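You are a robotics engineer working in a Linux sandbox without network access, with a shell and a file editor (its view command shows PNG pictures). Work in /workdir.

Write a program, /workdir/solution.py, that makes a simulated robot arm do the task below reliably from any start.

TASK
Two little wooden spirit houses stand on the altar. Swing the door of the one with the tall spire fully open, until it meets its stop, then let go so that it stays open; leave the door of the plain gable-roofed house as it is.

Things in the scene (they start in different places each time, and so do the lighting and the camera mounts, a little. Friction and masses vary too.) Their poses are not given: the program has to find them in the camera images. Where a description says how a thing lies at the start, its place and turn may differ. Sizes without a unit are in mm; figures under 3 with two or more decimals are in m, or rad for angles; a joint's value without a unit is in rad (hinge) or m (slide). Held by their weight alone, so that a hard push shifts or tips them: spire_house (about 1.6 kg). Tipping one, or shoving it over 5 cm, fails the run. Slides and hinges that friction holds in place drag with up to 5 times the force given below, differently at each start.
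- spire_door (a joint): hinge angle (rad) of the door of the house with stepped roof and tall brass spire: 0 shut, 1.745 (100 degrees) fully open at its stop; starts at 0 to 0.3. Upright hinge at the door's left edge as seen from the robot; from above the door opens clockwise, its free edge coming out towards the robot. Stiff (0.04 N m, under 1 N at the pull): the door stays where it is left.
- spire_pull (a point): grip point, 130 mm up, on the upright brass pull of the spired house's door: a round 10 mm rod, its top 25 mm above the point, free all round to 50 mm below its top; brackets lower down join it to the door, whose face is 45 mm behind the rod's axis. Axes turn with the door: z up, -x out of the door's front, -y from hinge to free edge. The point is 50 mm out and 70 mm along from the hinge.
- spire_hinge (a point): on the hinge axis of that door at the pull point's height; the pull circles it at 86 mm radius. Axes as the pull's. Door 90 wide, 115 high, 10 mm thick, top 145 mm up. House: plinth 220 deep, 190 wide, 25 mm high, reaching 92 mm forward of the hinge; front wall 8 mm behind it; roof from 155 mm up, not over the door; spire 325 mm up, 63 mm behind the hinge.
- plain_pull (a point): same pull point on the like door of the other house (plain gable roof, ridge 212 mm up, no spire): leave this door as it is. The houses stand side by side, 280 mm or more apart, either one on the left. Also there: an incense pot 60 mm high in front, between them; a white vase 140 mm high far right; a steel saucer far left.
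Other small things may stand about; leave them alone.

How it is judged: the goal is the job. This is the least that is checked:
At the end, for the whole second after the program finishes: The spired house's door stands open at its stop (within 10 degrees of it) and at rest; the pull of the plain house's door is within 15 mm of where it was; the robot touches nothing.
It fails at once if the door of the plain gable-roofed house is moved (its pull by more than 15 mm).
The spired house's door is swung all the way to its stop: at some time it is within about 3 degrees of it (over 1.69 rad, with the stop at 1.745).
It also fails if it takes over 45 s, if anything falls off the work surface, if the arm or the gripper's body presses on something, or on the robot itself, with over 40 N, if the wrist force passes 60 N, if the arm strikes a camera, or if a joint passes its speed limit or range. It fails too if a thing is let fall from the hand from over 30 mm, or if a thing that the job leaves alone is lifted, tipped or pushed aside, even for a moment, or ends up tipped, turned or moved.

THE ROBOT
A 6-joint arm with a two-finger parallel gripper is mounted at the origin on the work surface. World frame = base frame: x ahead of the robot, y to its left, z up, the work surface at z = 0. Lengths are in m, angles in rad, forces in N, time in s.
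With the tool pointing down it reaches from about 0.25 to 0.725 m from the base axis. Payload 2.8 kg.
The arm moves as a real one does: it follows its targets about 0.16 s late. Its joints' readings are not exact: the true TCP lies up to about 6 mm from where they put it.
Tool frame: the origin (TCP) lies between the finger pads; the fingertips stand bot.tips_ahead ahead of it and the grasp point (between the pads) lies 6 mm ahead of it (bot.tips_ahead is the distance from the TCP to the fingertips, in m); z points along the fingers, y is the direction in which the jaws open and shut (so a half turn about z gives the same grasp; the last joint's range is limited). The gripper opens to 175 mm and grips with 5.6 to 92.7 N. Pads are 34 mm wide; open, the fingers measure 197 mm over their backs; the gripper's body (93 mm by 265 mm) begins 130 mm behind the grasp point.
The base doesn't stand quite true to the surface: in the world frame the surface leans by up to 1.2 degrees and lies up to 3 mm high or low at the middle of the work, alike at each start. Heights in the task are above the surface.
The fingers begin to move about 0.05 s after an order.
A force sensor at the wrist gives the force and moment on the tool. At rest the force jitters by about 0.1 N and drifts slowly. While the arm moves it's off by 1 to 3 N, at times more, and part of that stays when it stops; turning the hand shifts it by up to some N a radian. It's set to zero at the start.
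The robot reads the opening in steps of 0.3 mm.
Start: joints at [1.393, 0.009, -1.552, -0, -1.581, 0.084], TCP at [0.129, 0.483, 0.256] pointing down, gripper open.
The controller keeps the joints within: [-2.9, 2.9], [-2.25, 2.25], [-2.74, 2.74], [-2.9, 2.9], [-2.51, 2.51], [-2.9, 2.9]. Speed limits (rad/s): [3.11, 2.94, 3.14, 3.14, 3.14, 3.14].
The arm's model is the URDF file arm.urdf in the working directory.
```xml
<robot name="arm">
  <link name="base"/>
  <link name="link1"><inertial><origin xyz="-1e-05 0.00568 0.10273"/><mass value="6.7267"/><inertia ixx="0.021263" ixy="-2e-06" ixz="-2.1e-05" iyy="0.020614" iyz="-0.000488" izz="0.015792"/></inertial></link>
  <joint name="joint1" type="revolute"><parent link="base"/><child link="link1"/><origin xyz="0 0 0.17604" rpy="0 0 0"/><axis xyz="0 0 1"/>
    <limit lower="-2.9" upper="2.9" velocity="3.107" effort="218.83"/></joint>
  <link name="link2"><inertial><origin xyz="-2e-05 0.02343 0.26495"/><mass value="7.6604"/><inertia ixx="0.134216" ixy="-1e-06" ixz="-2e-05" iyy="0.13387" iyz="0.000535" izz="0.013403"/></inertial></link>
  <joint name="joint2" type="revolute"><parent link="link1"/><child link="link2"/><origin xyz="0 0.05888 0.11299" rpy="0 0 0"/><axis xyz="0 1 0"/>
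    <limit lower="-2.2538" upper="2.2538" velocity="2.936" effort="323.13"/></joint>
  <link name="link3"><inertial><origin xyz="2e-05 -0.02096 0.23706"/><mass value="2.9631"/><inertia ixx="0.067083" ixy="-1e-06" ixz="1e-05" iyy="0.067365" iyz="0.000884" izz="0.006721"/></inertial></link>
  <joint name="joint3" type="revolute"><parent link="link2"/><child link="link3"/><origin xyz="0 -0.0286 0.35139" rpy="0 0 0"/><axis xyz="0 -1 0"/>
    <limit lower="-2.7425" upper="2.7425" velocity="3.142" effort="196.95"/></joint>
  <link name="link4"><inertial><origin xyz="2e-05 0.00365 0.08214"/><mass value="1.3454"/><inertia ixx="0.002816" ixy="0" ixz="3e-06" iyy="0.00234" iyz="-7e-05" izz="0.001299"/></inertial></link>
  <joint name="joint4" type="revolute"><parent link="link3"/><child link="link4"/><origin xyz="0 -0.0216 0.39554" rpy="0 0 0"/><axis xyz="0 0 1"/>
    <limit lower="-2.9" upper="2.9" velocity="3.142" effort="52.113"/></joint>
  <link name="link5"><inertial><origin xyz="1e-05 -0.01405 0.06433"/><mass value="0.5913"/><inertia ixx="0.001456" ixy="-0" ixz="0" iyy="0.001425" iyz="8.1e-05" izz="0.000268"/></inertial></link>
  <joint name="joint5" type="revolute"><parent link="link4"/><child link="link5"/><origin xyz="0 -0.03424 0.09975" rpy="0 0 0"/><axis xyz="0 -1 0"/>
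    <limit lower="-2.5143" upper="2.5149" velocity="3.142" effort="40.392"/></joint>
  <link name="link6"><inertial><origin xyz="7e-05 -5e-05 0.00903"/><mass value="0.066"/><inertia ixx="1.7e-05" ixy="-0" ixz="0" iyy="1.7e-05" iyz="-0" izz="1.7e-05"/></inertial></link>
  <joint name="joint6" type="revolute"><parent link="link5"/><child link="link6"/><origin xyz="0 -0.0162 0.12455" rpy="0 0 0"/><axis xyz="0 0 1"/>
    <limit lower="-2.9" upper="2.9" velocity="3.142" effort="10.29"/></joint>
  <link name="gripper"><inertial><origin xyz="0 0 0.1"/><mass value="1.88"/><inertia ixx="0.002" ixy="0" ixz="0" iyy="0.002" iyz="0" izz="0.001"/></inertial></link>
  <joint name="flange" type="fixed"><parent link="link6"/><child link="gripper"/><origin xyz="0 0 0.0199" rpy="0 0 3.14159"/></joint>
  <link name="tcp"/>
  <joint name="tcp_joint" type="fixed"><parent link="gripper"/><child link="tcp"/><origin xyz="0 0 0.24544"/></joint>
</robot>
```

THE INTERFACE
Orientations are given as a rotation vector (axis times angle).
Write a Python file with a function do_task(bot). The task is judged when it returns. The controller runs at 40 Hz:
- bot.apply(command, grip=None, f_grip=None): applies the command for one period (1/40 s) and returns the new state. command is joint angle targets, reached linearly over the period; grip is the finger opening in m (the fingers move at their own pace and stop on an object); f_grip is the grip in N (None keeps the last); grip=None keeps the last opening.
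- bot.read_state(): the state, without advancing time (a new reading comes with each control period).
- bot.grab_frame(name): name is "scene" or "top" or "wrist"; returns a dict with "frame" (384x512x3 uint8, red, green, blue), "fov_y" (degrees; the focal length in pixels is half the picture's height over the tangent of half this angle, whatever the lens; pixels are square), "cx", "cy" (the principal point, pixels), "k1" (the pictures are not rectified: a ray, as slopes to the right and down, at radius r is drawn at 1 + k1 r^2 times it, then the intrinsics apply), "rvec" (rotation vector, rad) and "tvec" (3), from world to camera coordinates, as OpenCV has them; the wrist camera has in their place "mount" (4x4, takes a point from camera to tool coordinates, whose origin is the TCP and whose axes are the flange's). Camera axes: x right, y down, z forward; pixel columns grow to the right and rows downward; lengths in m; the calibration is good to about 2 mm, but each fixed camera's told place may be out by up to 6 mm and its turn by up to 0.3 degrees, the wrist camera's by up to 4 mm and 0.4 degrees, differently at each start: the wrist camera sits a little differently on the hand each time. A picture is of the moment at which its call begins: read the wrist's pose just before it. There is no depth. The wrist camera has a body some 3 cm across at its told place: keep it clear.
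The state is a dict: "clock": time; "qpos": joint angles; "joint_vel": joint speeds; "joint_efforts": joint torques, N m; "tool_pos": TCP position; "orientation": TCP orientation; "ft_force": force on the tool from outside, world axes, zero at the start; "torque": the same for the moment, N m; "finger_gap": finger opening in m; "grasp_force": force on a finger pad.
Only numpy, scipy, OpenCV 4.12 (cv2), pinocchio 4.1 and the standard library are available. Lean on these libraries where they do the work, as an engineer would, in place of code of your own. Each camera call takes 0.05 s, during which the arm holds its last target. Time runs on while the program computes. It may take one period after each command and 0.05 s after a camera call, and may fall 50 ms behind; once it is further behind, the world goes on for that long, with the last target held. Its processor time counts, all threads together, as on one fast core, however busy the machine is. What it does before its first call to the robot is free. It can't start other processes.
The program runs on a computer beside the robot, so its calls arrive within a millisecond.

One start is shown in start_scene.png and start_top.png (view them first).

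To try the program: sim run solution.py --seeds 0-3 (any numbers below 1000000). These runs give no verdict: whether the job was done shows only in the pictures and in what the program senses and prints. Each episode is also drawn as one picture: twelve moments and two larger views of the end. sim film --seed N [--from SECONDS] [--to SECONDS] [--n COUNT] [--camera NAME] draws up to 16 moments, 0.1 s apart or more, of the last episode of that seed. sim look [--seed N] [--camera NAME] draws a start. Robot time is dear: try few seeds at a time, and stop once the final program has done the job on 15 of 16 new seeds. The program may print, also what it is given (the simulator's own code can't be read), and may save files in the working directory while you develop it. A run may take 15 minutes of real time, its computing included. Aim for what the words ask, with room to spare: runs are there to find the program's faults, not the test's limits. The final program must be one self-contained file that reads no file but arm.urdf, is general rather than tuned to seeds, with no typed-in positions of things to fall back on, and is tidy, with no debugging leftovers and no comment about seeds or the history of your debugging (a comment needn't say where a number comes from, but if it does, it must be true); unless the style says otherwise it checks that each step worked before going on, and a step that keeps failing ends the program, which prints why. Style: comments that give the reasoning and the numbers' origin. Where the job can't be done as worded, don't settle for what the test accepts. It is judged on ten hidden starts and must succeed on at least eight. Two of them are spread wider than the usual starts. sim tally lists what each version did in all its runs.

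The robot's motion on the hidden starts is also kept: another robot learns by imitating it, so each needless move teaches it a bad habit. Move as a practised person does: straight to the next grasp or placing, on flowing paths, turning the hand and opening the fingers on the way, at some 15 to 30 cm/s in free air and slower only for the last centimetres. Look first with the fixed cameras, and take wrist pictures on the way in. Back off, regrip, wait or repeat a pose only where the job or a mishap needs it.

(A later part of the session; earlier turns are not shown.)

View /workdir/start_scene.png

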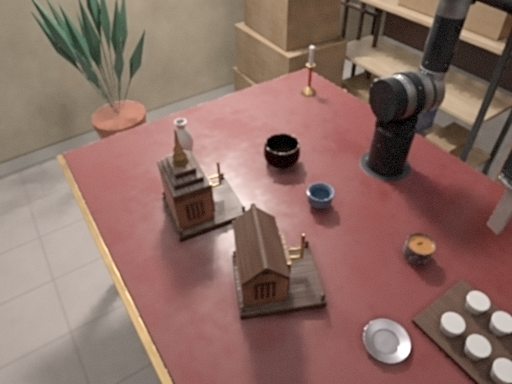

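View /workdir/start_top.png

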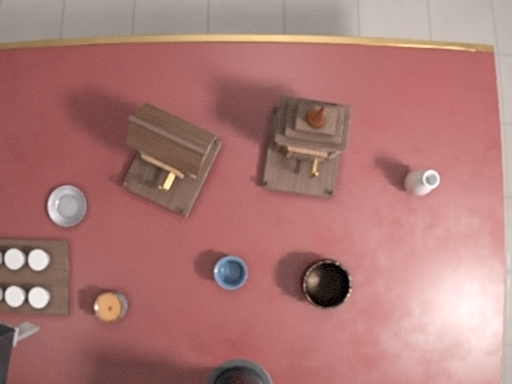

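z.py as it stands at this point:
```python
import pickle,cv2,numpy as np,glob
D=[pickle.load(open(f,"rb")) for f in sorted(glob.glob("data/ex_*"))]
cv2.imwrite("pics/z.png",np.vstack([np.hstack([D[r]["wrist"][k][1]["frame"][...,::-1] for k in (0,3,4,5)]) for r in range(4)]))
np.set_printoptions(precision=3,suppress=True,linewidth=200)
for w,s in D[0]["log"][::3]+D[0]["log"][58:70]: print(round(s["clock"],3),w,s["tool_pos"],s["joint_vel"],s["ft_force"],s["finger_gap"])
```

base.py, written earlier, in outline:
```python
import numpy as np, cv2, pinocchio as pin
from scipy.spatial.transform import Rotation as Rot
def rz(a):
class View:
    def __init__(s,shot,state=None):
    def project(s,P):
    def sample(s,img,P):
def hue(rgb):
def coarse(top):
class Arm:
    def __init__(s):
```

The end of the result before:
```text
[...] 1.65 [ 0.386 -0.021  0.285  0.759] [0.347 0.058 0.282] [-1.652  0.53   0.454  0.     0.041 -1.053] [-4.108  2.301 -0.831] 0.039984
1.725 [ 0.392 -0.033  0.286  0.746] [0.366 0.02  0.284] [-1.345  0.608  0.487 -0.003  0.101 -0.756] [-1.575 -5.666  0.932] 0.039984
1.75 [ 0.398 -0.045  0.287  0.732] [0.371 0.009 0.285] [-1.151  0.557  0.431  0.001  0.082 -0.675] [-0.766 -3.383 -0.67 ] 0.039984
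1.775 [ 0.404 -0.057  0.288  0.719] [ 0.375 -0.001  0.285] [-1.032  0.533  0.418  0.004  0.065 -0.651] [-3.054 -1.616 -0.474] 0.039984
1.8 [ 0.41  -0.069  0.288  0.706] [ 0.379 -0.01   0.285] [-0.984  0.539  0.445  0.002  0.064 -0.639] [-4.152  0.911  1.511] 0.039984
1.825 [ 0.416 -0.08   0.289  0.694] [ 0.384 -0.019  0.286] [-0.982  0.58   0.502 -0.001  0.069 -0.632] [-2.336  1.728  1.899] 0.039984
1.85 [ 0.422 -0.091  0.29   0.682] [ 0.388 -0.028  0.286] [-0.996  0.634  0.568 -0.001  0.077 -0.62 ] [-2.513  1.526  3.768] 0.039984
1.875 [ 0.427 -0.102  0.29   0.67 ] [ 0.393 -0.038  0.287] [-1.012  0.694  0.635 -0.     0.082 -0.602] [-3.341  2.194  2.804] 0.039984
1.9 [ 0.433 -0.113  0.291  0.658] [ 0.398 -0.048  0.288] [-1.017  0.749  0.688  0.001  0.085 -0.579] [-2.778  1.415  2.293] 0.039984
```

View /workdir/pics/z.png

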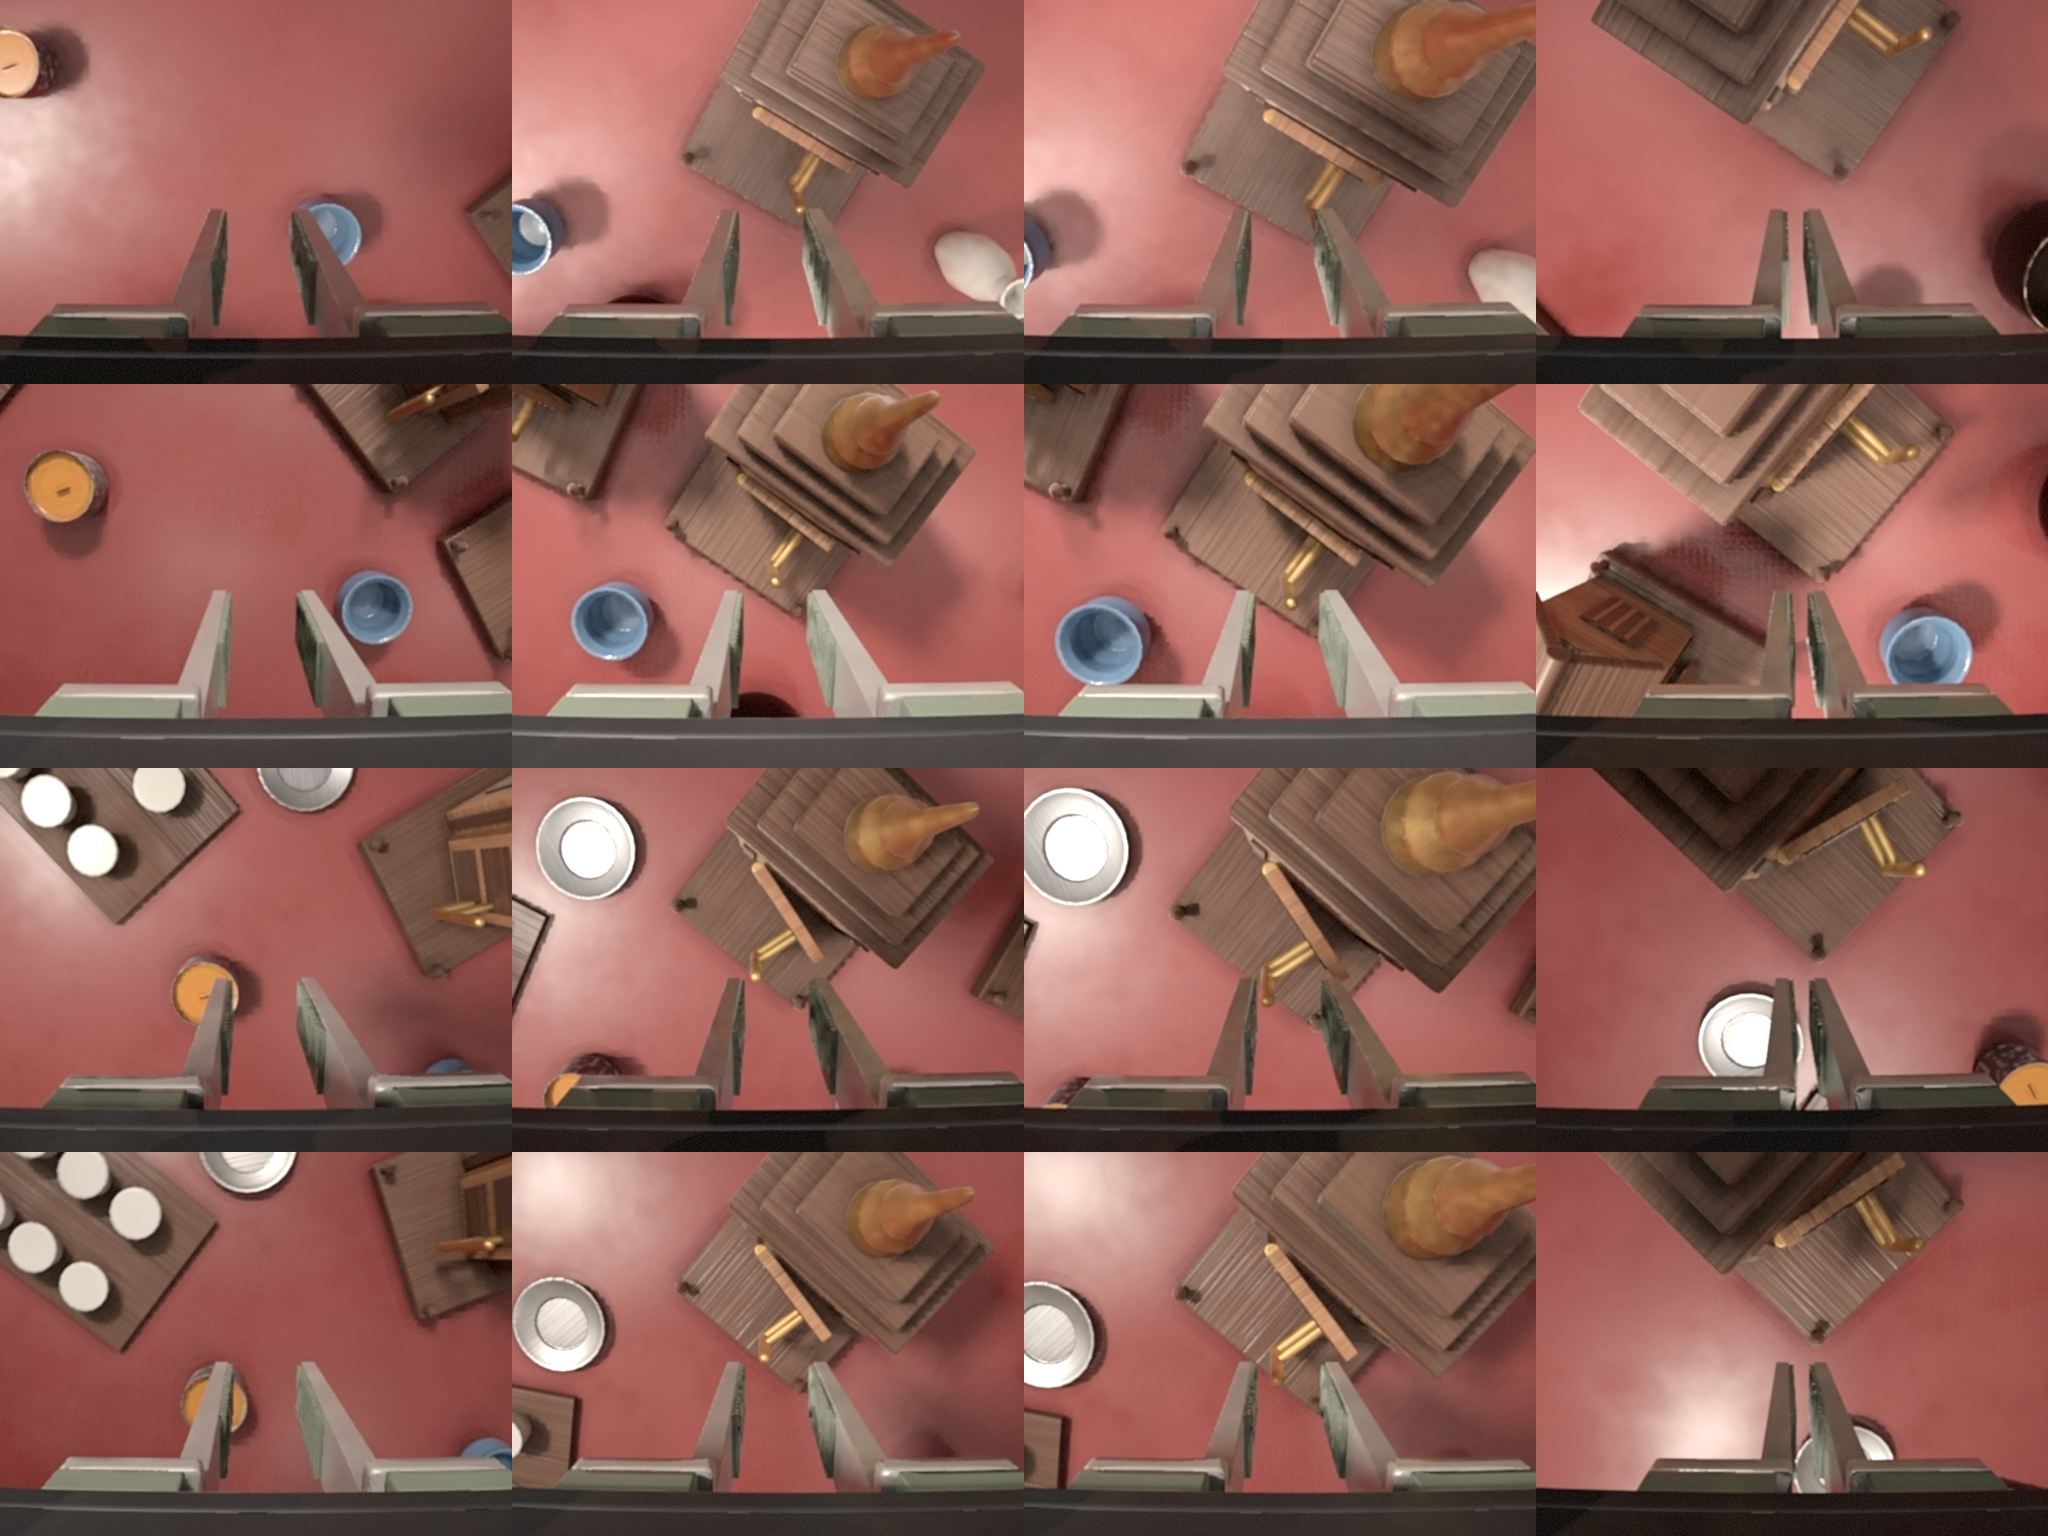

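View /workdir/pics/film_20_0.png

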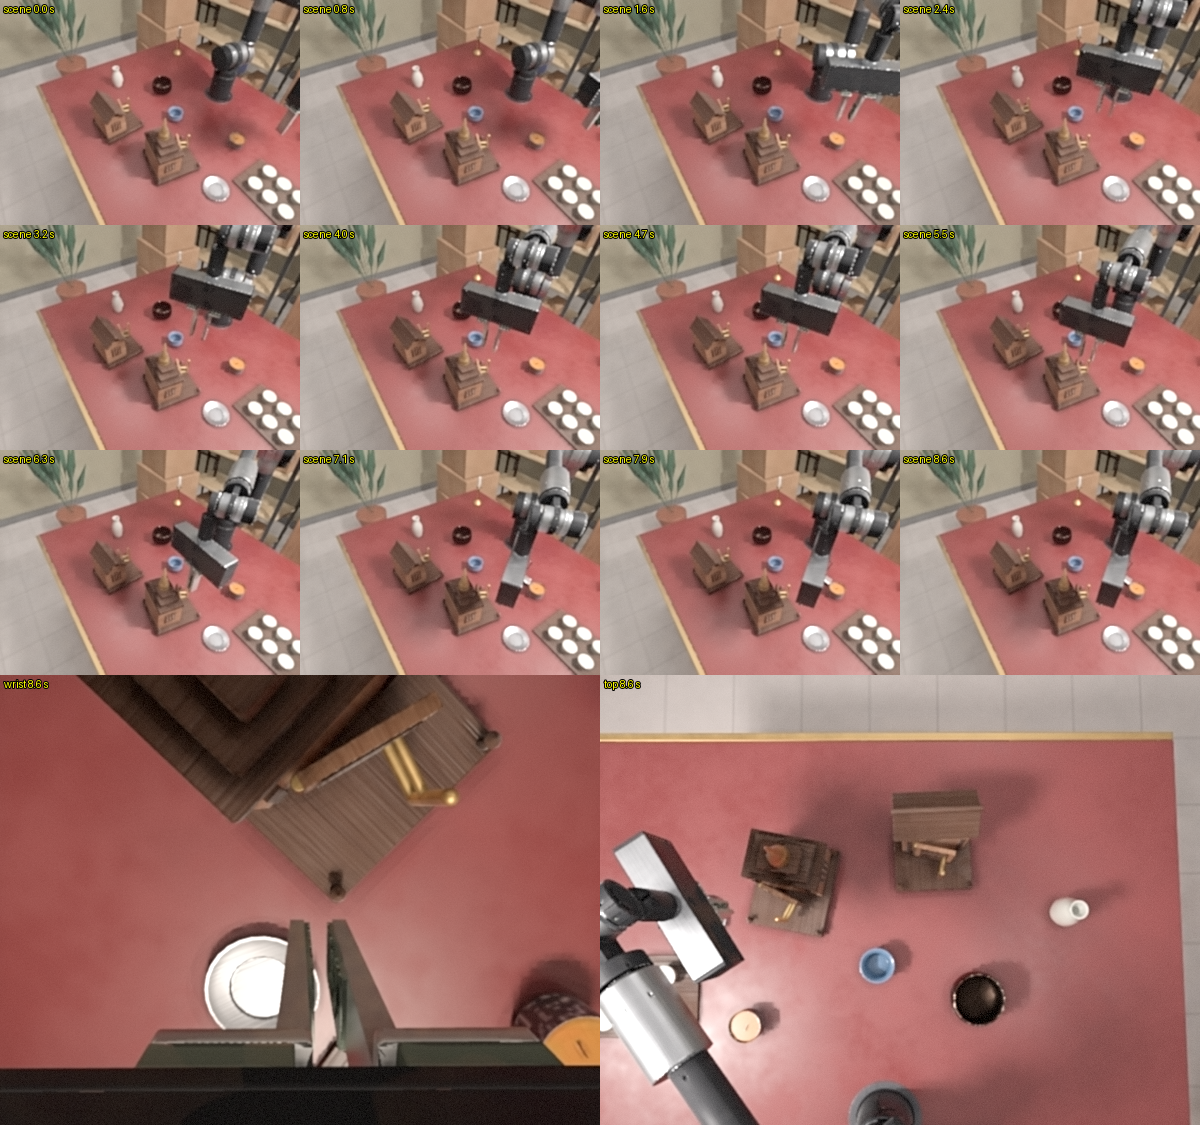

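```bash
cd /workdir; cat > z.py <<'E'
import pickle,cv2,numpy as np,glob
D=[pickle.load(open(f,"rb")) for f in sorted(glob.glob("data/ex_*"))]
def c(r,k): return cv2.resize(D[r]["wrist"][k][1]["frame"][:300,130:,::-1],None,fx=2.6,fy=2.6,interpolation=cv2.INTER_CUBIC)
cv2.imwrite("pics/z.png",np.vstack([np.hstack([c(2,2),c(2,4)]),np.hstack([c(1,2),c(3,1)])]))
E
python3 z.py
```

View /workdir/pics/z.png

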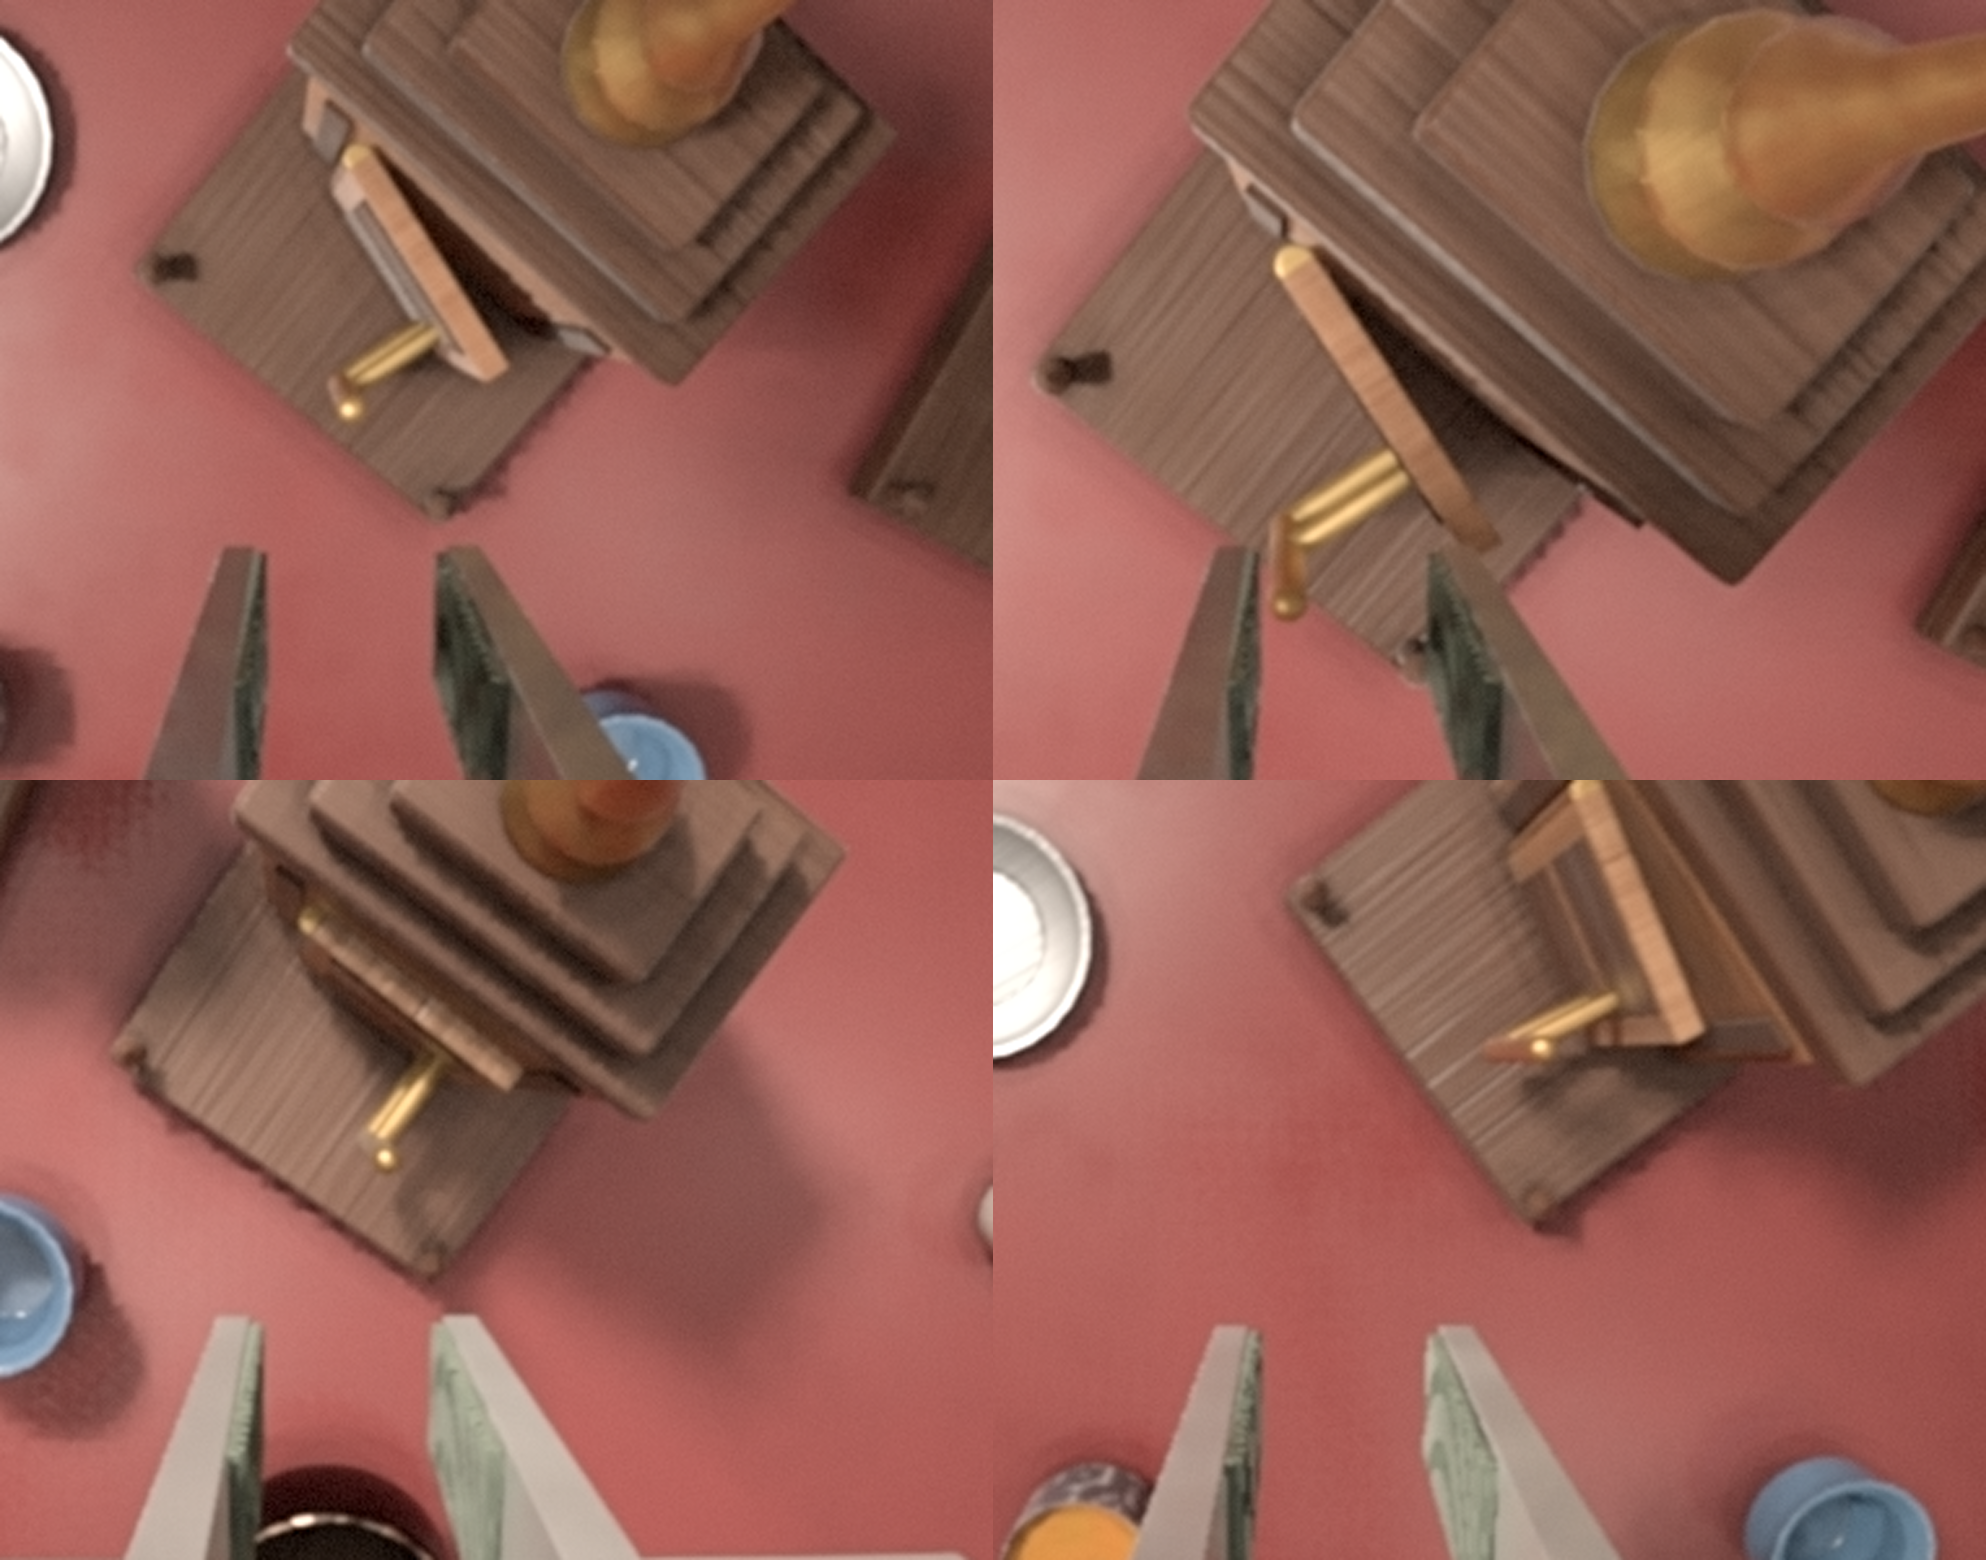

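```bash
cd /workdir; cat > perc.py <<'E'
import numpy as np, cv2, pinocchio as pin
from base import *
from scipy.optimize import least_squares
# dims: plinth yc; tiers (front x, back x, half width, top z); door y0,y1
DIM=dict(yc=-.045,a1=.060,w1=.084,z1=.168,a2=.044,w2=.063,z2=.190,a3=.028,w3=.042,z3=.212,xc=.063,d0=0.,d1=-.09,dt=.005,dz=.145,bz=.098,br=.004)
def boxes(d):
    yc=d["yc"]; B=[([-.092,yc-.095,0],[.128,yc+.095,.025])]
    z=.155
    for k in "123":
        B.append(([d["xc"]-d["a"+k],yc-d["w"+k],z],[d["xc"]+d["a"+k],yc+d["w"+k],d["z"+k]])); z=d["z"+k]
    B.append(([.008,yc-.075,.025],[.118,yc+.075,.155]))
    B.append(([.063-.024,yc-.024,z],[.063+.024,yc+.024,.26]))
    B.append(([.063-.01,yc-.01,z],[.063+.01,yc+.01,.325]))
    return np.array(B)
def segs(d):
    S=[];K=[]
    def add(a,b,n,kind):
        t=np.linspace(.05,.95,n+1)[:,None]; p=np.array(a)+t*(np.array(b)-np.array(a))
        for i in range(n): S.append([p[i],p[i+1]]);K.append(kind)
    B=boxes(d)
    for i,(lo,hi) in enumerate(B[:4]):
        c=[(lo[0],lo[1]),(hi[0],lo[1]),(hi[0],hi[1]),(lo[0],hi[1])]
        for k in range(4):
            add((*c[k],hi[2]),(*c[(k+1)%4],hi[2]),[8,6,4,3][i],0)
            if i==0: add((*c[k],0),(*c[(k+1)%4],0),8,2)
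    for s in(-1,1): add((s*d["dt"],d["d0"],d["dz"]),(s*d["dt"],d["d1"],d["dz"]),6,1)
    add((-.005,d["d1"],d["dz"]),(.005,d["d1"],d["dz"]),1,1)
    return np.array(S),np.array(K)
def pose(p): return pin.exp3(np.array([p[5],p[6],0.]))@rz(p[3]),np.array(p[:3])
def place(p,S,K):
    R,t=pose(p); S=np.where((K==1)[:,None,None],S@rz(-p[4]).T,S); return S@R.T+t
def hit(eye,P,B,tmax):
    dd=P-eye; t=(B[None]-eye)/dd[:,None,None,:]
    t0=t.min(2).max(-1); t1=t.max(2).min(-1)
    return ((t0<t1)&(t0<tmax)).any(1)
def feats(v):
    r,g,b=cv2.split(v.rgb); k=np.tan(np.radians(1.5))
    v.y=(g-b)-0.03*(r-g); v.l=np.log(v.rgb.mean(-1)+10)
    v.F=cv2.GaussianBlur(np.dstack([v.y/12,v.l/.3]),(0,0),.7)
def measure(v,p,d,r,wrist):
    S,K=segs(d); R,t=pose(p); B=boxes(d); W=place(p,S,K); eye=(v.eye-t)@R; L=((W-t)@R).mean(1)
    uv=v.project(W); mid=uv.mean(1); e=uv[:,1]-uv[:,0]; n=e[:,::-1]*[1,-1]/np.linalg.norm(e,axis=1,keepdims=True)
    ok=~hit(eye,L,B,.995)&(mid>8).all(1)&(mid<[504,376]).all(1)
    if wrist: ok&=(mid[:,1]<203)|((abs(mid[:,0]-265)>110)&(mid[:,1]<290))
    ray=L-eye; tang=(S[:,1]-S[:,0]); side=np.cross(ray,tang); side*=.003/np.linalg.norm(side,axis=1,keepdims=True)
    outer=(~hit(eye,L+side,B,9)|~hit(eye,L-side,B,9))&(K!=1)
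    plinth=L[:,2]<.03
    ok&=outer|~plinth
    o=np.arange(-r-.5,r+.6,.5); a=np.linspace(0,1,7)
    g=uv[:,0,None,None]+a[:,None,None]*e[:,None,None]+o[:,None]*n[:,None,None]
    g=g.reshape(len(S),-1,2).astype(np.float32)
    pr=cv2.remap(v.F,g[...,0],g[...,1],cv2.INTER_LINEAR).reshape(len(S),7,-1,2).mean(1)
    gr=pr[:,2:]-pr[:,:-2]; gr[outer,:,1]=0; gr[~outer,:,0]*=.5; m=np.linalg.norm(gr,axis=-1); o=o[1:-1]
    j=(m*np.exp(-.5*(o/r)**2)).argmax(1); ok&=(j>0)&(j<len(o)-1); j=np.clip(j,1,len(o)-2); i=np.arange(len(S))
    l,c,h=m[i,j-1],m[i,j],m[i,j+1]; off=o[j]+.5*np.clip(.5*(l-h)/np.minimum(l-2*c+h,-1e-6),-1,1)
    ok&=c>.05
    return ok,(mid+off[:,None]*n),n,np.minimum(c/.2,1),outer
def res(v,p,d,M):
    S,K=segs(d); ok,q,n,w,_=M
    return (((v.project(place(p,S,K)).mean(1)-q)*n).sum(1)*w)[ok]
def fit(views,p0,sig,d,rs,wrist):
    p=np.array(p0)
    for r in rs:
        M=[measure(v,p,d,r,wrist) for v in views]
        f=lambda p:np.r_[np.concatenate([res(v,p,d,m) for v,m in zip(views,M)]),(p-p0)/sig]
        p=least_squares(f,p,loss="cauchy",f_scale=max(.5,r/4),x_scale=sig,max_nfev=6).x
    return p
def draw(v,p,d,wrist,k=3):
    im=cv2.resize(v.rgb[...,::-1].astype(np.uint8),None,fx=k,fy=k,interpolation=cv2.INTER_CUBIC)
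    S,K=segs(d); M=measure(v,p,d,2.5,wrist); uv=(v.project(place(p,S,K))+.5)*k-.5
    for u,ok,ou in zip(uv,M[0],M[4]):
        if ok: cv2.line(im,tuple((u[0]*16).astype(int)),tuple((u[1]*16).astype(int)),(0,255,0) if ou else (255,255,0),1,cv2.LINE_AA,4)
    R,t=pose(p)
    for z in(.15,.1,.07):
        u=(v.project(R@rz(-p[4])@[-.05,-.07,z]+t)+.5)*k-.5; cv2.circle(im,tuple(u.astype(int)),2,(255,0,0),-1)
    return im
def scan(views,p):
    R,t=pose(p); A=np.arange(-.06,.5,.01); L=np.array([[x,-.07,z] for x in np.linspace(-.05,-.01,8) for z in(.07,.098)]+[[-.05,-.07,z] for z in np.linspace(.11,.15,5)]+[[0,y,.145] for y in np.linspace(-.03,-.085,8)])
    P=np.array([L@(R@rz(-a)).T+t for a in A]); s=sum(v.sample(v.y,P).mean(1) for v in views); return A[s.argmax()]
if __name__=="__main__":
    import pickle,glob
    np.set_printoptions(precision=4,suppress=True,linewidth=200)
    D=[pickle.load(open(f,"rb")) for f in sorted(glob.glob("data/ex_*"))]; d=dict(DIM); E=[]
    sig=np.array([.02,.02,.005,.2,.2,.012,.012])
    for x in D:
        top,sc=View(x["top"]),View(x["scene"]); W=[View(s,st) for st,s in x["wrist"][2:]]
        for v in [top,sc]+W: feats(v)
        p=np.r_[x["pose"][0],x["pose"][1],.15,0,0]
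        p=fit([top],p,sig*[1,1,.1,1,.01,.1,.1],d,(8,5,3),0); p[4]=scan([top],p); p=fit([top,sc],p,sig,d,(4,3,2),0); pf=p.copy()
        p=fit(W[:3],p,sig,d,(10,6,4,3),1); print(pf,p); E.append([W,p,[top,sc],pf])
    keys=[k for k in d if k not in("bz","br","d0","dz")]
    for it in range(5):
        r=[5,4,3,2.5,2.5][it]
        M=[[measure(v,e[1],d,r,1) for v in e[0][:3]] for e in E]; MF=[[measure(v,e[3],d,2,0) for v in e[2]] for e in E]
        def f(z):
            dd=dict(d,**dict(zip(keys,z[56:]))); o=[]
            for i,e in enumerate(E):
                p=z[7*i:7*i+7]; pf=z[28+7*i:35+7*i]; o+=[res(v,p,dd,m) for v,m in zip(e[0],M[i])]+[p[5:]/.012]+[res(v,pf,dd,m)*.5 for v,m in zip(e[2],MF[i])]+[pf[5:]/.012]
            return np.concatenate(o)
        z=least_squares(f,np.r_[np.concatenate([e[1] for e in E]+[e[3] for e in E]),[d[k] for k in keys]],loss="cauchy",f_scale=.7,x_scale=.01,max_nfev=10).x
        d.update(zip(keys,z[56:]))
        for i,e in enumerate(E): e[1]=z[7*i:7*i+7]; e[3]=z[28+7*i:35+7*i]
        print({k:round(float(v)*1000,1) for k,v in d.items()})
    for e in E: print(e[1],e[3])
    cv2.imwrite("pics/z.png",np.vstack([np.hstack([draw(E[r][0][k],E[r][1],d,1,2)[:560,250:] for r,k in row]) for row in (((0,0),(1,1)),((2,2),(3,0)),((2,3),(0,3)))]))
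E
python3 perc.py
```

View /workdir/pics/z.png

```text
[ 0.6077 -0.2076 -0.001  -0.0367 -0.0009  0.0034  0.0012] [ 0.6011 -0.2165 -0.007  -0.0138  0.0307 -0.0108  0.0313]
[ 0.5775 -0.0983 -0.0022 -0.2211  0.0152 -0.0108  0.0145] [ 0.5725 -0.0962  0.0026 -0.2198  0.042   0.0249  0.0153]
[ 0.5649  0.2727  0.0126 -0.198   0.1893 -0.0027  0.0008] [ 0.5568  0.2664  0.0074 -0.1998  0.0361  0.0064  0.0178]
[ 0.614   0.2734  0.0043 -0.5211  0.0983  0.0028  0.0264] [ 0.6124  0.265   0.0115 -0.5357  0.1872 -0.0546  0.0507]
{'yc': -37.3, 'a1': 59.8, 'w1': 84.1, 'z1': 173.1, 'a2': 44.4, 'w2': 64.3, 'z2': 193.8, 'a3': 27.9, 'w3': 43.5, 'z3': 214.7, 'xc': 64.1, 'd0': 0.0, 'd1': -82.0, 'dt': 5.2, 'dz': 145.0, 'bz': 98.0, 'br': 4.0}
{'yc': -39.5, 'a1': 59.5, 'w1': 84.4, 'z1': 173.9, 'a2': 44.4, 'w2': 64.7, 'z2': 194.6, 'a3': 27.8, 'w3': 44.2, 'z3': 214.8, 'xc': 64.0, 'd0': 0.0, 'd1': -84.2, 'dt': 5.2, 'dz': 145.0, 'bz': 98.0, 'br': 4.0}
{'yc': -38.4, 'a1': 59.2, 'w1': 84.4, 'z1': 173.3, 'a2': 44.3, 'w2': 64.8, 'z2': 194.0, 'a3': 27.4, 'w3': 44.6, 'z3': 213.5, 'xc': 64.1, 'd0': 0.0, 'd1': -83.1, 'dt': 5.3, 'dz': 145.0, 'bz': 98.0, 'br': 4.0}
{'yc': -40.4, 'a1': 58.8, 'w1': 84.3, 'z1': 173.2, 'a2': 44.1, 'w2': 64.7, 'z2': 193.8, 'a3': 27.4, 'w3': 44.6, 'z3': 213.1, 'xc': 63.6, 'd0': 0.0, 'd1': -85.1, 'dt': 5.3, 'dz': 145.0, 'bz': 98.0, 'br': 4.0}
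{'yc': -40.0, 'a1': 58.5, 'w1': 84.4, 'z1': 174.0, 'a2': 44.0, 'w2': 64.8, 'z2': 194.4, 'a3': 27.5, 'w3': 44.7, 'z3': 213.8, 'xc': 63.5, 'd0': 0.0, 'd1': -84.9, 'dt': 5.3, 'dz': 145.0, 'bz': 98.0, 'br': 4.0}
[ 0.5987 -0.2207 -0.0185 -0.0267 -0.0014  0.0038  0.0402] [ 0.6078 -0.213  -0.006  -0.0337 -0.0134  0.0022 -0.0013]
[ 0.57   -0.1008 -0.0046 -0.2265  0.0289  0.0201  0.0232] [ 0.5758 -0.1038 -0.0071 -0.2203 -0.0029 -0.0023  0.0113]
[ 0.555   0.2625  0.0015 -0.201   0.0046  0.0056  0.0203] [ 0.5619  0.2677  0.0101 -0.2048  0.1739 -0.0033  0.0018]
[ 0.6046  0.2574 -0.0009 -0.5282  0.2034 -0.0694  0.0761] [ 0.61    0.2695 -0.     -0.5238  0.099   0.0045  0.0303]
```

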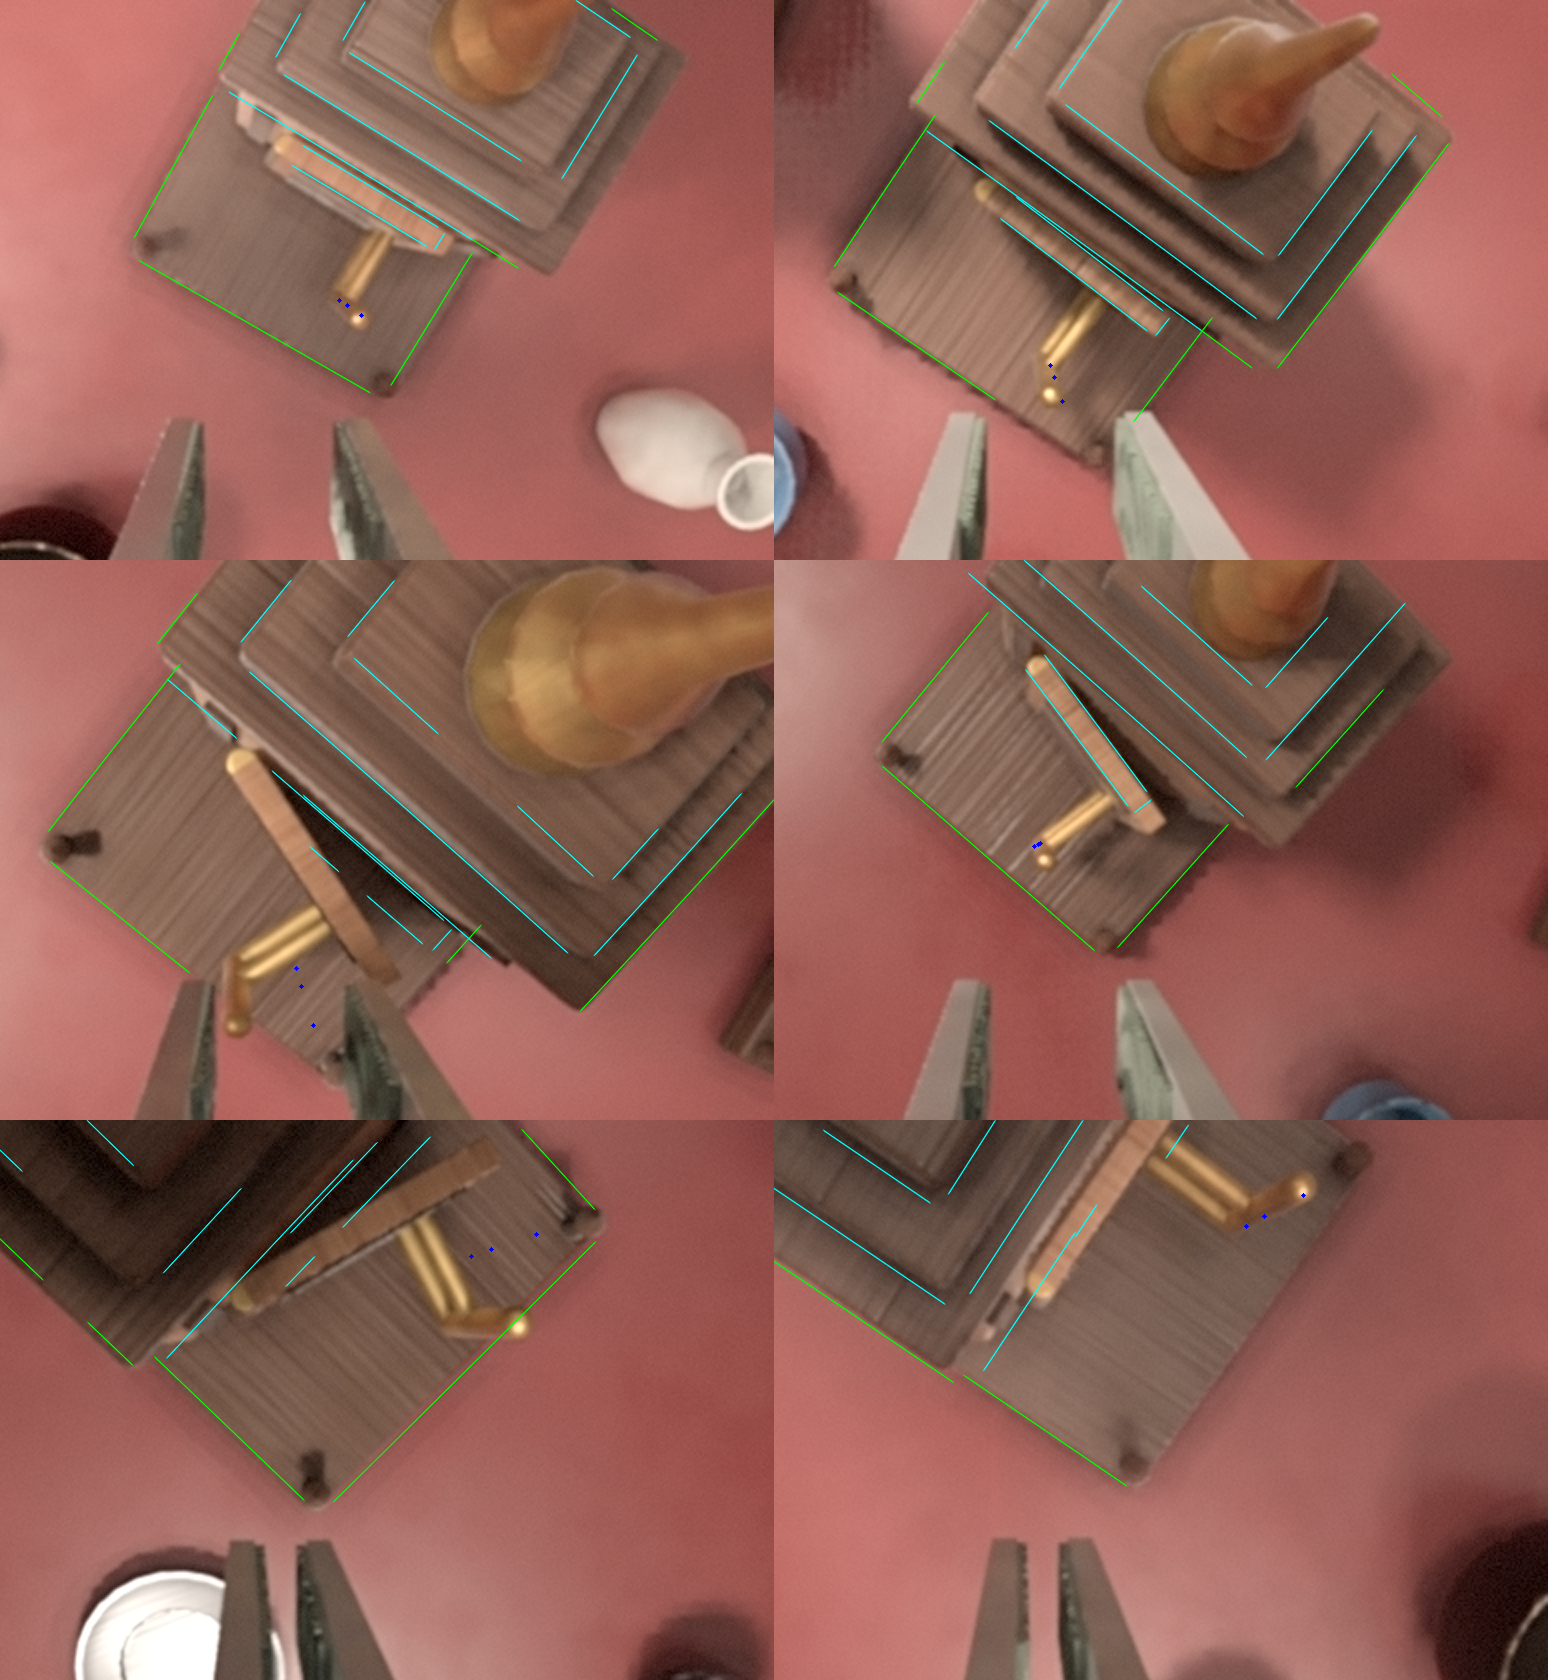

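```bash
cd /workdir; python3 - <<'E'
s=open("perc.py").read()
s=s.replace("""            add((*c[k],hi[2]),(*c[(k+1)%4],hi[2]),[8,6,4,3][i],0)
            if i==0: add((*c[k],0),(*c[(k+1)%4],0),8,2)""","""            add((*c[k],hi[2]),(*c[(k+1)%4],hi[2]),[8,6,4,3][i],0)
            if i<2: add((*c[k],lo[2]),(*c[(k+1)%4],lo[2]),[8,6][i],2)""")
s=s.replace("ok&=outer|~plinth","ok&=outer|((K==1)&(r<=3))")
s=s.replace("z1=.168","z1=.173").replace("z2=.190","z2=.193").replace("z3=.212","z3=.213")
s=s.replace("p=fit(W[:3],p,sig,d,(10,6,4,3),1);","p=fit(W[:3],p,sig,d,(20,12,6,4),1);p[4]=scan(W[:3],p);print(p);p=fit(W[:3],p,sig,d,(3,3,3),1);")
s=s.replace('("bz","br","d0","dz")','("bz","br","d0","dz","a2","a3","w2","w3","z2","z3")').replace("[5,4,3,2.5,2.5]","[3,3,3,2.5,2.5]")
open("perc.py","w").write(s)
E
python3 perc.py
```

View /workdir/pics/z.png

```text
[ 0.6025 -0.2167 -0.0029 -0.0223 -0.05    0.0096 -0.0276]
[ 0.6076 -0.2074 -0.001  -0.0256 -0.0846  0.0016 -0.0353] [ 0.6025 -0.217  -0.0027 -0.0288 -0.0498  0.0073 -0.0056]
[ 0.5721 -0.0958 -0.0009 -0.2216 -0.02    0.0004 -0.0194]
[ 0.5774 -0.098  -0.0034 -0.2168 -0.0175  0.0109 -0.0035] [ 0.5722 -0.0959 -0.0007 -0.2241 -0.0522 -0.001  -0.02  ]
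[ 0.5562  0.2669  0.0037 -0.2034  0.28    0.0054  0.0368]
[ 0.5646  0.2718  0.016  -0.2108  0.1804  0.0016  0.0036] [ 0.5561  0.2669  0.0031 -0.2037  0.2806  0.0039  0.0274]
[ 0.6081  0.2622  0.0016 -0.5353  0.2     0.006   0.0302]
[ 0.6113  0.2766  0.0021 -0.5264  0.1821  0.0039  0.0078] [ 0.608   0.2624  0.0016 -0.5317  0.2027  0.0016  0.0211]
{'yc': -37.3, 'a1': 57.5, 'w1': 84.9, 'z1': 174.5, 'a2': 44.0, 'w2': 63.0, 'z2': 193.0, 'a3': 28.0, 'w3': 42.0, 'z3': 213.0, 'xc': 63.3, 'd0': 0.0, 'd1': -83.0, 'dt': 5.4, 'dz': 145.0, 'bz': 98.0, 'br': 4.0}
{'yc': -33.9, 'a1': 56.1, 'w1': 84.8, 'z1': 175.7, 'a2': 44.0, 'w2': 63.0, 'z2': 193.0, 'a3': 28.0, 'w3': 42.0, 'z3': 213.0, 'xc': 63.4, 'd0': 0.0, 'd1': -79.7, 'dt': 5.3, 'dz': 145.0, 'bz': 98.0, 'br': 4.0}
{'yc': -33.7, 'a1': 55.2, 'w1': 84.8, 'z1': 176.4, 'a2': 44.0, 'w2': 63.0, 'z2': 193.0, 'a3': 28.0, 'w3': 42.0, 'z3': 213.0, 'xc': 63.7, 'd0': 0.0, 'd1': -79.8, 'dt': 5.3, 'dz': 145.0, 'bz': 98.0, 'br': 4.0}
{'yc': -33.8, 'a1': 54.9, 'w1': 84.8, 'z1': 176.3, 'a2': 44.0, 'w2': 63.0, 'z2': 193.0, 'a3': 28.0, 'w3': 42.0, 'z3': 213.0, 'xc': 64.1, 'd0': 0.0, 'd1': -79.8, 'dt': 5.3, 'dz': 145.0, 'bz': 98.0, 'br': 4.0}
{'yc': -34.2, 'a1': 54.8, 'w1': 85.0, 'z1': 175.8, 'a2': 44.0, 'w2': 63.0, 'z2': 193.0, 'a3': 28.0, 'w3': 42.0, 'z3': 213.0, 'xc': 64.3, 'd0': 0.0, 'd1': -80.3, 'dt': 5.3, 'dz': 145.0, 'bz': 98.0, 'br': 4.0}
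[ 0.6011 -0.2278 -0.0069 -0.0359 -0.0018  0.0097  0.0243] [ 0.6076 -0.2192 -0.0073 -0.0296 -0.0021  0.0002  0.0014]
[ 0.5687 -0.1064 -0.0044 -0.2254  0.0233  0.0108  0.0215] [ 0.5754 -0.1085 -0.0016 -0.2158  0.0037  0.0035  0.0034]
[ 0.5534  0.2573 -0.002  -0.1992  0.2893  0.0078  0.0109] [ 0.5614  0.2608  0.0154 -0.2067  0.2317  0.0036  0.0055]
[ 0.6022  0.2539 -0.003  -0.5314  0.2019 -0.0007  0.0108] [ 0.6036  0.266  -0.0028 -0.4986  0.2186  0.0026  0.0015]
```

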